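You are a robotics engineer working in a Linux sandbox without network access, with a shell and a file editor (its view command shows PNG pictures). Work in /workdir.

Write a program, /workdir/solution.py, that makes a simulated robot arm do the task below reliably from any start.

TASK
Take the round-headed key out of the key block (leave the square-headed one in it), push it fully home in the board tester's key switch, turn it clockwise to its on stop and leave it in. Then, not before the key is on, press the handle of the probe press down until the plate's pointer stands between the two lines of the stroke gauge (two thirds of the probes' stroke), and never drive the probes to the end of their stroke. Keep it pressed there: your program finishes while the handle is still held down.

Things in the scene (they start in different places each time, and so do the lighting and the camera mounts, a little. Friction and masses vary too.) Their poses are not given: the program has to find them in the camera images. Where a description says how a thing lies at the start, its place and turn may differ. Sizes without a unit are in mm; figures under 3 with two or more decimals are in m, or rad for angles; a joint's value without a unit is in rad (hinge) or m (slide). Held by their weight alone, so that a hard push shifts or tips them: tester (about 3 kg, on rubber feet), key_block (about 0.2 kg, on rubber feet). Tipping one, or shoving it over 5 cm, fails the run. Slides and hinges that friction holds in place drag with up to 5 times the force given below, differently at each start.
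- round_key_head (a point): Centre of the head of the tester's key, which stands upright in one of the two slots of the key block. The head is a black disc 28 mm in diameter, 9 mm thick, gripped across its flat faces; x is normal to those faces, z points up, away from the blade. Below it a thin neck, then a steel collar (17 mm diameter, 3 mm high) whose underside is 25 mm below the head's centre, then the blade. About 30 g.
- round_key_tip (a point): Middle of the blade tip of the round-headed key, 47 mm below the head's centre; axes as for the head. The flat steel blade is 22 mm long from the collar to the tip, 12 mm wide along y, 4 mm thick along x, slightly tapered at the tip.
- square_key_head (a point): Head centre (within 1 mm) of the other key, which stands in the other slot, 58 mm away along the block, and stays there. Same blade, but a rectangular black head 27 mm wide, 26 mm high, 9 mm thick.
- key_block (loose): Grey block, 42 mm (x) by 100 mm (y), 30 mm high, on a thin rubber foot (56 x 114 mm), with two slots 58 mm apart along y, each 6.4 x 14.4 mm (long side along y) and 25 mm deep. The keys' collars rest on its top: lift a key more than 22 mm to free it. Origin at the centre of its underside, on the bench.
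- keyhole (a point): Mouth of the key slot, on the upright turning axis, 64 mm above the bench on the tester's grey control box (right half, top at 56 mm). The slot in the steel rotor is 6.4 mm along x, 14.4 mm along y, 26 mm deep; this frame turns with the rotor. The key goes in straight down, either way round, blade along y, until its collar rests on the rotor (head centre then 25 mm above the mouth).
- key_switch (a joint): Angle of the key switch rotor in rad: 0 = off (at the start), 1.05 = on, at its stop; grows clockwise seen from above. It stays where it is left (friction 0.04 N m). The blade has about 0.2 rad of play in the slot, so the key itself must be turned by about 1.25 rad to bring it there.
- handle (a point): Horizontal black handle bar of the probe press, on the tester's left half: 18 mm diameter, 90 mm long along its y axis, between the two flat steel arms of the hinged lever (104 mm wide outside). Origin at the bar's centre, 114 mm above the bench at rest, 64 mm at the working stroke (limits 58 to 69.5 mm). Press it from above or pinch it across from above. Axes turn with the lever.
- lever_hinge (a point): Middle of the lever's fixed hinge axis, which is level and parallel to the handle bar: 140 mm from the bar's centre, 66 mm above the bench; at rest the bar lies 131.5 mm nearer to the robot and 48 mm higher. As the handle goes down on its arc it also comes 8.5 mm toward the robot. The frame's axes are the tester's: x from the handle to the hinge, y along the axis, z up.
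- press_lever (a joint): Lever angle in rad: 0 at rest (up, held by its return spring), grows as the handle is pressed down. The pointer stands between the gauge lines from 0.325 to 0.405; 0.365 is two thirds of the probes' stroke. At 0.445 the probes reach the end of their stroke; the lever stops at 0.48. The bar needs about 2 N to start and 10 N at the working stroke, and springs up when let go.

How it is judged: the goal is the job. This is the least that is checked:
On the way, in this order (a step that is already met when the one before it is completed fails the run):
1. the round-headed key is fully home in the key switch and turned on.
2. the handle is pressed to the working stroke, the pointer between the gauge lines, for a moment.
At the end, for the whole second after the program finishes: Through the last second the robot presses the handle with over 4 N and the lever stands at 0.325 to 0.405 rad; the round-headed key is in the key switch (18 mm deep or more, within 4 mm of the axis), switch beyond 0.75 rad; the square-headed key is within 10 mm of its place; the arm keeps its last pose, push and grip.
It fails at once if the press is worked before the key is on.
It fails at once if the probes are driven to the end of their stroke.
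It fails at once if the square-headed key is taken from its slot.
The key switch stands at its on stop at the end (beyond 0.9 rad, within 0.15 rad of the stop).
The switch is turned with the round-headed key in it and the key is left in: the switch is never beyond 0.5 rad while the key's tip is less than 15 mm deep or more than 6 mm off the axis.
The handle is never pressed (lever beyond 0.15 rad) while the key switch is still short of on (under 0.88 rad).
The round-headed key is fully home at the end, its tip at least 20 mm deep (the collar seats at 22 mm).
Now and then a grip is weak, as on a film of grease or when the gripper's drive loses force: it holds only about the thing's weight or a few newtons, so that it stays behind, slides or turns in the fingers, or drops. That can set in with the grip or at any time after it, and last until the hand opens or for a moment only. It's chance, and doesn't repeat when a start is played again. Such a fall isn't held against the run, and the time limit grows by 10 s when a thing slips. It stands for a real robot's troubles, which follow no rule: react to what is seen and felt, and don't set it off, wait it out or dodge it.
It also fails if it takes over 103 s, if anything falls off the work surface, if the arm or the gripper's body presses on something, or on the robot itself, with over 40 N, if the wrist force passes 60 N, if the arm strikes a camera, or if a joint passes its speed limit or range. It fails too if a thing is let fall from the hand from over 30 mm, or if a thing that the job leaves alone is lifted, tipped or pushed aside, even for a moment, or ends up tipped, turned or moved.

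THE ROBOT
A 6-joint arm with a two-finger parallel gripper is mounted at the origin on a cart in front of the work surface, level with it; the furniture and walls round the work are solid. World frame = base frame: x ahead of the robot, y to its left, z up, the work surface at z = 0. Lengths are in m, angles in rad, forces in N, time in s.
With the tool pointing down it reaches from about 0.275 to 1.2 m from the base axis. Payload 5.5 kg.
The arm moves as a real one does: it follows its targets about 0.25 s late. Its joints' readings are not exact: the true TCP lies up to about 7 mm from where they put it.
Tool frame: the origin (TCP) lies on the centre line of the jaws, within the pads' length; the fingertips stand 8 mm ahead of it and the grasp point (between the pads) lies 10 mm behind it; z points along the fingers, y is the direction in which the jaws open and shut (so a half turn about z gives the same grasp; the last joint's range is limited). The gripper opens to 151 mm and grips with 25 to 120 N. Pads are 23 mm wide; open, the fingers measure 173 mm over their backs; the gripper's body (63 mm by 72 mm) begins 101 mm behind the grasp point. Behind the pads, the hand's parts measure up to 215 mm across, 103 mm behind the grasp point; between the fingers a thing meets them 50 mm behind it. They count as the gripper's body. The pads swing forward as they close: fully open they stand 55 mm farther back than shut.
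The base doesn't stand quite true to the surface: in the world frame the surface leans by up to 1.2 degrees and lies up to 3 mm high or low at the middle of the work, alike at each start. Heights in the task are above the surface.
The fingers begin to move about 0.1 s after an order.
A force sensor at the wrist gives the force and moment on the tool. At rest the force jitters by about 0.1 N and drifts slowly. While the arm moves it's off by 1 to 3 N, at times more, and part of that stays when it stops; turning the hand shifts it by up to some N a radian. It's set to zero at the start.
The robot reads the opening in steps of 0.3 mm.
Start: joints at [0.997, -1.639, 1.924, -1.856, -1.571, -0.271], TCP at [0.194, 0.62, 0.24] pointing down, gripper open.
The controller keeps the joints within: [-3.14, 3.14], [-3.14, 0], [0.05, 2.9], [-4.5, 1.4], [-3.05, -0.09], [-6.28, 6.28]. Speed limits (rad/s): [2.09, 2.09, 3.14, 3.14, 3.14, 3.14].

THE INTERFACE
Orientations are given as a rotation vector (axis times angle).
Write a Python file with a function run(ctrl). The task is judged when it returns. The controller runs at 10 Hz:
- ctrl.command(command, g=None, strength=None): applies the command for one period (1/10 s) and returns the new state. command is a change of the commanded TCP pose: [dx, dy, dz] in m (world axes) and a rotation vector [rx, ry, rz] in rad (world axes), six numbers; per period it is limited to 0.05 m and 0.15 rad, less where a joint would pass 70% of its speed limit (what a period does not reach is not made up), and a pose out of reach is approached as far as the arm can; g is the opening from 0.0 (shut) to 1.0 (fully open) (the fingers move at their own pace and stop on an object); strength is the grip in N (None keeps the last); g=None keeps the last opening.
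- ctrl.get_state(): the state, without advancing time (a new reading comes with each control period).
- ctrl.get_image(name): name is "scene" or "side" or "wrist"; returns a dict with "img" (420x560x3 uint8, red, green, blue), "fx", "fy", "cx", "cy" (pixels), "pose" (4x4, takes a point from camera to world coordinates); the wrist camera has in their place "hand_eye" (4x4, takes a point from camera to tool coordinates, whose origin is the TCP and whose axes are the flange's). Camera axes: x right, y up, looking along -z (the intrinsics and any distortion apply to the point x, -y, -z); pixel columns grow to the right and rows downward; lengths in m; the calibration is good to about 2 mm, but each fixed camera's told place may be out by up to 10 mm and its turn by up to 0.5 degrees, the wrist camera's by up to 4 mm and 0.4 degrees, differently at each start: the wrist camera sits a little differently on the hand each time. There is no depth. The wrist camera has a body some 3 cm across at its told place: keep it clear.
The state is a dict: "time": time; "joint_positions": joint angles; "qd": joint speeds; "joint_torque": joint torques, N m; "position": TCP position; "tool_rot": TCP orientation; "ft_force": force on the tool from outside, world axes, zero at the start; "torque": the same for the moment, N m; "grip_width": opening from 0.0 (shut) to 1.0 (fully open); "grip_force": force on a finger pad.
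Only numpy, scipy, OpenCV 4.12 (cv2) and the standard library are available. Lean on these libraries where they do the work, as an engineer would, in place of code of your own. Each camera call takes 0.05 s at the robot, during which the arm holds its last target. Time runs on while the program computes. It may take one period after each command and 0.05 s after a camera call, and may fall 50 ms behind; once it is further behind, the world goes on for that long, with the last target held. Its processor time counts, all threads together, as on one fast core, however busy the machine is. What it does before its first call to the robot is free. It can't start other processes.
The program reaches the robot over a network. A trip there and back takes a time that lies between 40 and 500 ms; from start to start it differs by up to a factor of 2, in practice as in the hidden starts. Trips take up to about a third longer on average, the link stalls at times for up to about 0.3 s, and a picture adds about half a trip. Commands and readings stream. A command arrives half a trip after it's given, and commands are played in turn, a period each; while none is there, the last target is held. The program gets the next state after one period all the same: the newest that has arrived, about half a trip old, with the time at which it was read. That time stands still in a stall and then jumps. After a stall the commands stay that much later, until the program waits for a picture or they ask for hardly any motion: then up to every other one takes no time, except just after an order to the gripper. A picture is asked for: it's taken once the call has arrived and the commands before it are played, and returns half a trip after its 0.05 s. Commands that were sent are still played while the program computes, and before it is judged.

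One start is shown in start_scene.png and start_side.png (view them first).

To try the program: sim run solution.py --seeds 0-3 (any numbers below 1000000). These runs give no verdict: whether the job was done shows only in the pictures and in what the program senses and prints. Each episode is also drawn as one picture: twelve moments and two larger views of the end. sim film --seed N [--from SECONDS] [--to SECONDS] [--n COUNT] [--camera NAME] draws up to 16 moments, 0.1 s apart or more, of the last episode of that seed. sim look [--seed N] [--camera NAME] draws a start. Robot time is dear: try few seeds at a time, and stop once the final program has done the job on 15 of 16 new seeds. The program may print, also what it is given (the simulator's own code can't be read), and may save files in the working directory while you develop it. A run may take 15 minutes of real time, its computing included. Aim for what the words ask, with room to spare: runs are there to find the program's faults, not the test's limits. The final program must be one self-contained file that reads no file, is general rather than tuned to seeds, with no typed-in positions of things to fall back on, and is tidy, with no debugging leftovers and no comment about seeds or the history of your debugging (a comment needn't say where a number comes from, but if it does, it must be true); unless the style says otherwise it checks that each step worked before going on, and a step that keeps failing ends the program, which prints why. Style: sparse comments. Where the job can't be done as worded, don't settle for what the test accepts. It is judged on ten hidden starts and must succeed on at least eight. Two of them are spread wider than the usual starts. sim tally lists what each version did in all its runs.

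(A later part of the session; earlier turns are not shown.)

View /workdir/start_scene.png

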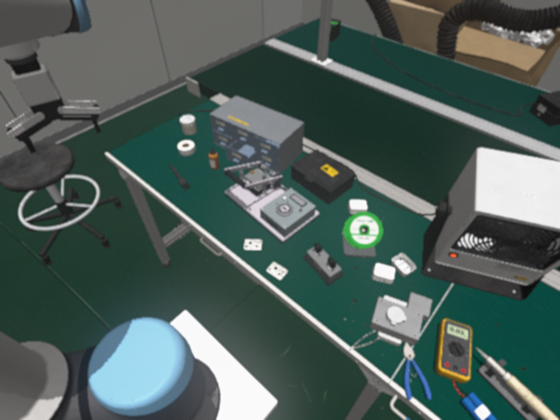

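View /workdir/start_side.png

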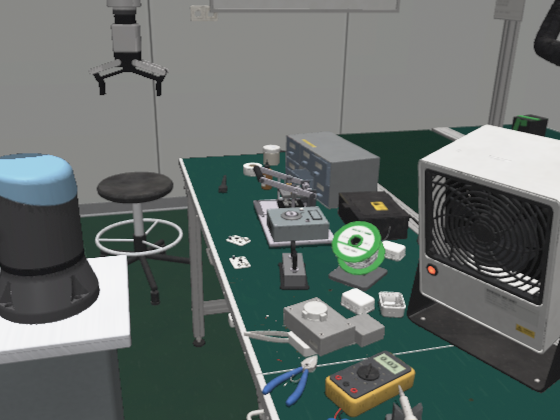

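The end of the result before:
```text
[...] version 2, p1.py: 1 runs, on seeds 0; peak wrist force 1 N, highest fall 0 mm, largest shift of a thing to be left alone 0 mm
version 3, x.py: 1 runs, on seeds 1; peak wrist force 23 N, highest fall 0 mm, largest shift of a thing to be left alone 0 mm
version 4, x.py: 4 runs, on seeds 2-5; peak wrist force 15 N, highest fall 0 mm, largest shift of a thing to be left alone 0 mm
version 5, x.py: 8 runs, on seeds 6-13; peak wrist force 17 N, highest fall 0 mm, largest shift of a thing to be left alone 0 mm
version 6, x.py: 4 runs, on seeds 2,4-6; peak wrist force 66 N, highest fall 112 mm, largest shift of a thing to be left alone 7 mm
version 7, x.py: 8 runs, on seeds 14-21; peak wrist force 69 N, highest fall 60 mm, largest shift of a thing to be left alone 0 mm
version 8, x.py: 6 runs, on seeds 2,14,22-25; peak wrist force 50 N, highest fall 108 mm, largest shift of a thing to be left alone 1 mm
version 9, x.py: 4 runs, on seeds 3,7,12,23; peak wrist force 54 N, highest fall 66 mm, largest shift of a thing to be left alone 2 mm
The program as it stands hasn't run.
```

```bash
cd /workdir && (cat solution.py rec.py drop.py; echo "BATCH='d'; FORCE_MOVE=False; MODES=[33,33,31,32]") > x.py; time sim run x.py --seeds 3,7,12,23
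```

```text
seed 3: ran (58.09 s, 0.92 s of it while the program computed)
  peaks (forces smoothed over 0.04 s; joint_speed as a share of its limit): {'wrist_N': 14.47, 'joint_speed': 0.44}
  printed:
      7.3 s  tester at [0.479 0.133], 83% of its edges matched
     11.5 s  key block at [ 0.449 -0.126], heads' shapes differ by 0.99
    MODE 33
     16.8 s  no firm grip on the key
    forced drop [ 0.4404 -0.1547  0.1377]
     20.1 s  the fingers are empty
     26.5 s  no firm grip on the key
     40.9 s  key pushed in by 20.6 mm, ending with 5.7 N
     45.8 s  key turned by 1.50 rad, ending with 0.29 N m
     48.4 s  key in the switch, rotor at 1.04 rad
     56.6 s  handle held 50.4 mm down with 9.1 N
    saved 7341
seed 7: ran (80.6 s, 1.52 s of it while the program computed)
  peaks (forces smoothed over 0.04 s; joint_speed as a share of its limit): {'wrist_N': 18.55, 'joint_speed': 0.4}
  printed:
      8.0 s  tester at [0.512 0.218], 97% of its edges matched
     12.8 s  key block at [ 0.467 -0.156], heads' shapes differ by 1.08
    MODE 32
    forced drop [0.4933 0.0446 0.1384]
     22.0 s  the fingers are empty
     24.3 s  the key lies on its edge at [0.508 0.101]
     55.0 s  key pushed in by 21.6 mm, ending with 5.6 N
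     59.4 s  key in the switch, rotor at 0.00 rad
     67.0 s  key turned by 1.54 rad, ending with 0.30 N m
     70.2 s  key in the switch, rotor at 1.04 rad
     78.9 s  handle held 50.6 mm down with 9.6 N
    saved ba9f
seed 12: stopped at 29.07 s: the force at the wrist passed 60 N (29.07 s, 1.2 s of it while the program computed)
  peaks (forces smoothed over 0.04 s; joint_speed as a share of its limit): {'wrist_N': 60.12, 'joint_speed': 0.39}
  printed:
      7.7 s  tester at [0.422 0.292], 93% of its edges matched
     12.6 s  key block at [ 0.468 -0.13 ], heads' shapes differ by 1.12
    MODE 31
    forced drop [0.4575 0.0357 0.1401]
     21.5 s  the fingers are empty
     23.7 s  the key lies flat at [0.436 0.13 ]
    saved 7cf8
seed 23: ran (71.98 s, 1.74 s of it while the program computed)
  peaks (forces smoothed over 0.04 s; joint_speed as a share of its limit): {'wrist_N': 13.92, 'joint_speed': 0.52}
  printed:
      7.4 s  tester at [0.424 0.201], 87% of its edges matched
     11.8 s  key block at [ 0.448 -0.123], heads' shapes differ by 0.88
    MODE 33
    forced drop [0.4276 0.149  0.1408]
     20.3 s  the fingers are empty
     22.1 s  the key lies flat at [0.409 0.161]
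     47.4 s  key pushed in by 23.1 mm, ending with 4.0 N
     52.4 s  key in the switch, rotor at 0.00 rad
     59.3 s  key turned by 1.50 rad, ending with 0.32 N m
     62.0 s  key in the switch, rotor at 1.06 rad
     70.5 s  handle held 50.6 mm down with 9.0 N
    saved 2707
seed 3 drawn, picture: /workdir/pics/film_41_3.png
seed 7 drawn, picture: /workdir/pics/film_41_7.png
seed 12 drawn, picture: /workdir/pics/film_41_12.png
seed 23 drawn, picture: /workdir/pics/film_41_23.png
4 run

real	3m14.089s
user	0m0.043s
sys	0m0.000s
```

View /workdir/pics/film_41_12.png

```bash
cd /workdir && python3 - <<'E'
import pickle,numpy as np
np.set_printoptions(precision=4,suppress=True,linewidth=170)
try:
    sh,log=pickle.load(open('d/r_7cf8.pkl','rb'))
    for st,p,c,k in log[-25:]: print(round(st['time'],2),st['position'],p,st['ft_force'].round(1),round(st['grip_width']*151,1),k)
except Exception as e: print(e)
E
sim film --seed 12 --from 27 --to 29.1 --n 4 --camera side
```

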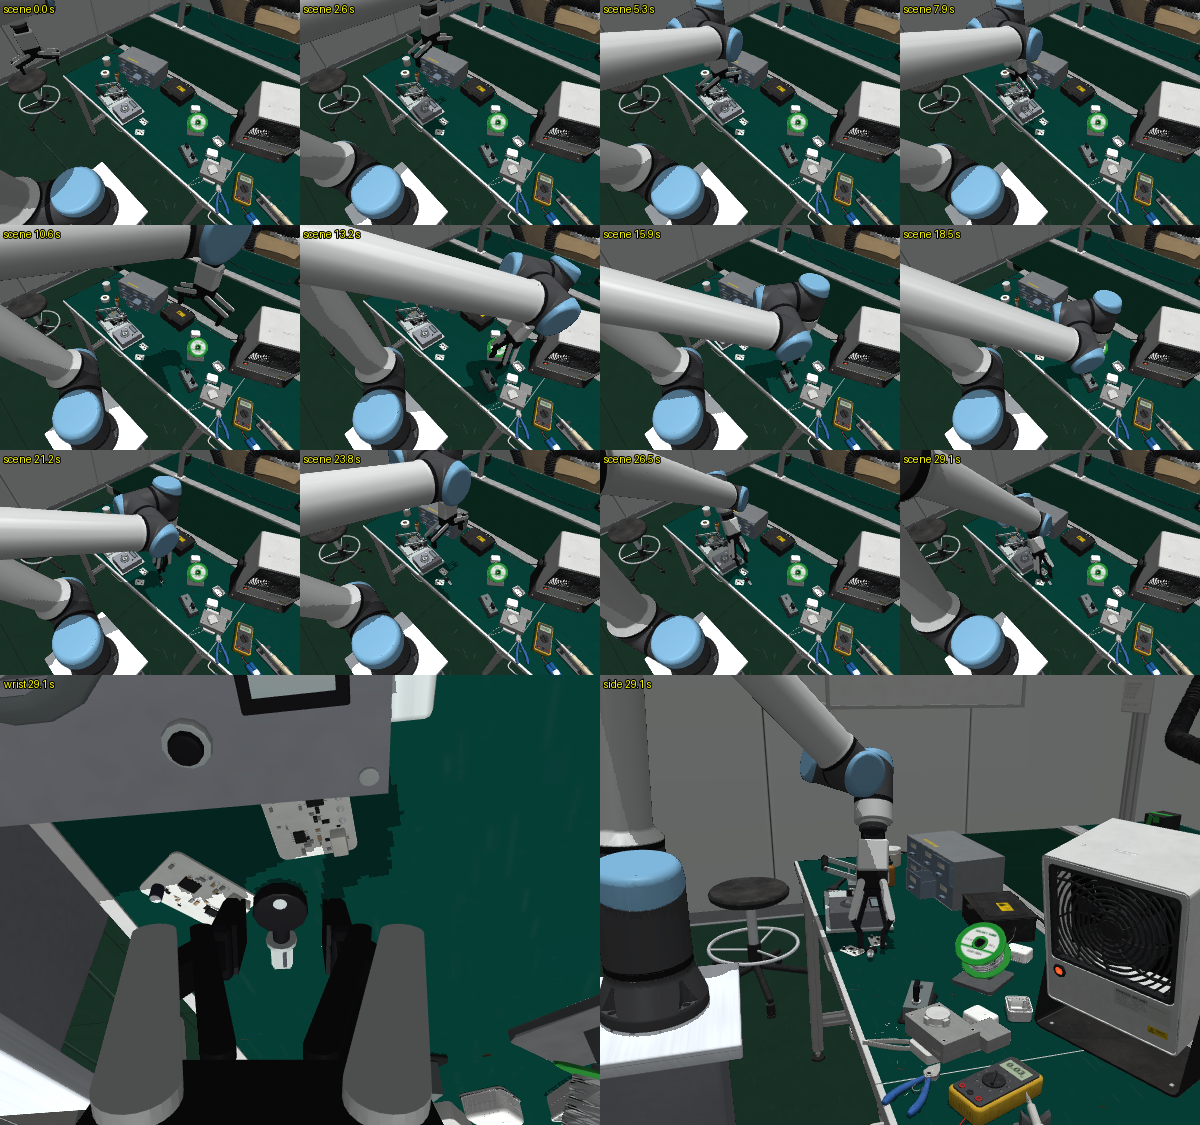

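```text
25.92 [0.4435 0.1641 0.1167] [0.4466 0.174  0.1008] [-0.5  2.1 -0.1] 38.0 {}
26.02 [0.4447 0.1685 0.1092] [0.4466 0.174  0.1008] [-0.5  1.1 -0.9] 38.0 {}
26.12 [0.4455 0.1712 0.1049] [0.4466 0.174  0.1008] [ 0.7  0.3 -0.2] 38.0 {}
26.82 [0.4466 0.1739 0.1008] [0.4462 0.1726 0.0981] [-0.5 -0.2  0.3] 38.0 {'g': 0.25165562913907286, 'strength': None}
26.92 [0.4466 0.174  0.1008] [0.4453 0.1691 0.0911] [-0.5 -0.1  0.4] 38.0 {}
27.01 [0.4466 0.174  0.1008] [0.444  0.1641 0.0811] [-0.5 -0.2  0.3] 38.0 {}
27.12 [0.4466 0.1739 0.1007] [0.4425 0.1584 0.0696] [-0.5  0.1  0.5] 38.0 {}
27.22 [0.4466 0.1735 0.0999] [0.4411 0.1526 0.0582] [-0.7  0.3  1. ] 38.0 {}
27.32 [0.4463 0.1722 0.0972] [0.4398 0.1476 0.0482] [-0.   0.2  0.4] 38.0 {}
27.41 [0.4457 0.1698 0.0924] [0.4388 0.1441 0.0411] [-0.3  1.   0.8] 38.0 {}
27.52 [0.4447 0.1656 0.0838] [0.4385 0.1428 0.0384] [-0.9  0.7  0.5] 38.0 {}
27.61 [0.4436 0.1612 0.075 ] [0.4383 0.1419 0.0369] [-2.   0.7  0. ] 38.0 {}
27.71 [0.4423 0.1561 0.0648] [0.4377 0.1397 0.033 ] [-1.7  0.4 -0.7] 38.0 {}
27.81 [0.441  0.1513 0.0553] [0.437  0.1369 0.028 ] [-1.6 -0.2 -0.2] 38.0 {}
27.92 [0.4399 0.1473 0.0474] [0.4363 0.1341 0.023 ] [-1.3 -0.6  0.4] 38.0 {}
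28.02 [0.4391 0.1448 0.0425] [0.4358 0.132  0.0192] [-0.5  0.   0.1] 38.0 {}
28.12 [0.4386 0.1428 0.0388] [0.4355 0.1311 0.0177] [-0.4 -0.2  0.1] 38.0 {}
28.2 [0.4382 0.1411 0.0356] [0.4355 0.1311 0.0177] [-0.5  0.4  0.3] 38.0 {}
28.32 [0.4375 0.1383 0.0306] [0.4355 0.1311 0.0177] [-0.1 -0.2  0.8] 38.0 {}
28.41 [0.4369 0.1361 0.0265] [0.4355 0.1311 0.0177] [0.1 0.1 0.4] 38.0 {}
28.52 [0.4363 0.1339 0.0225] [0.4355 0.1311 0.0177] [-1.2 -0.   0.3] 38.0 {}
28.61 [0.4365 0.1326 0.0208] [0.4355 0.1311 0.0177] [-4.4  5.9 27.1] 38.0 {}
28.72 [0.437  0.132  0.0202] [0.4355 0.1311 0.0177] [-8.8  8.  45. ] 38.0 {}
28.79 [0.4372 0.1316 0.02  ] [0.4355 0.1311 0.0177] [-10.3   8.4  51.2] 38.0 {}
28.9 [0.4373 0.1315 0.0199] [0.4355 0.1311 0.0177] [-12.4  11.2  56.5] 38.0 {}
picture: /workdir/pics/part_0_12.png
```

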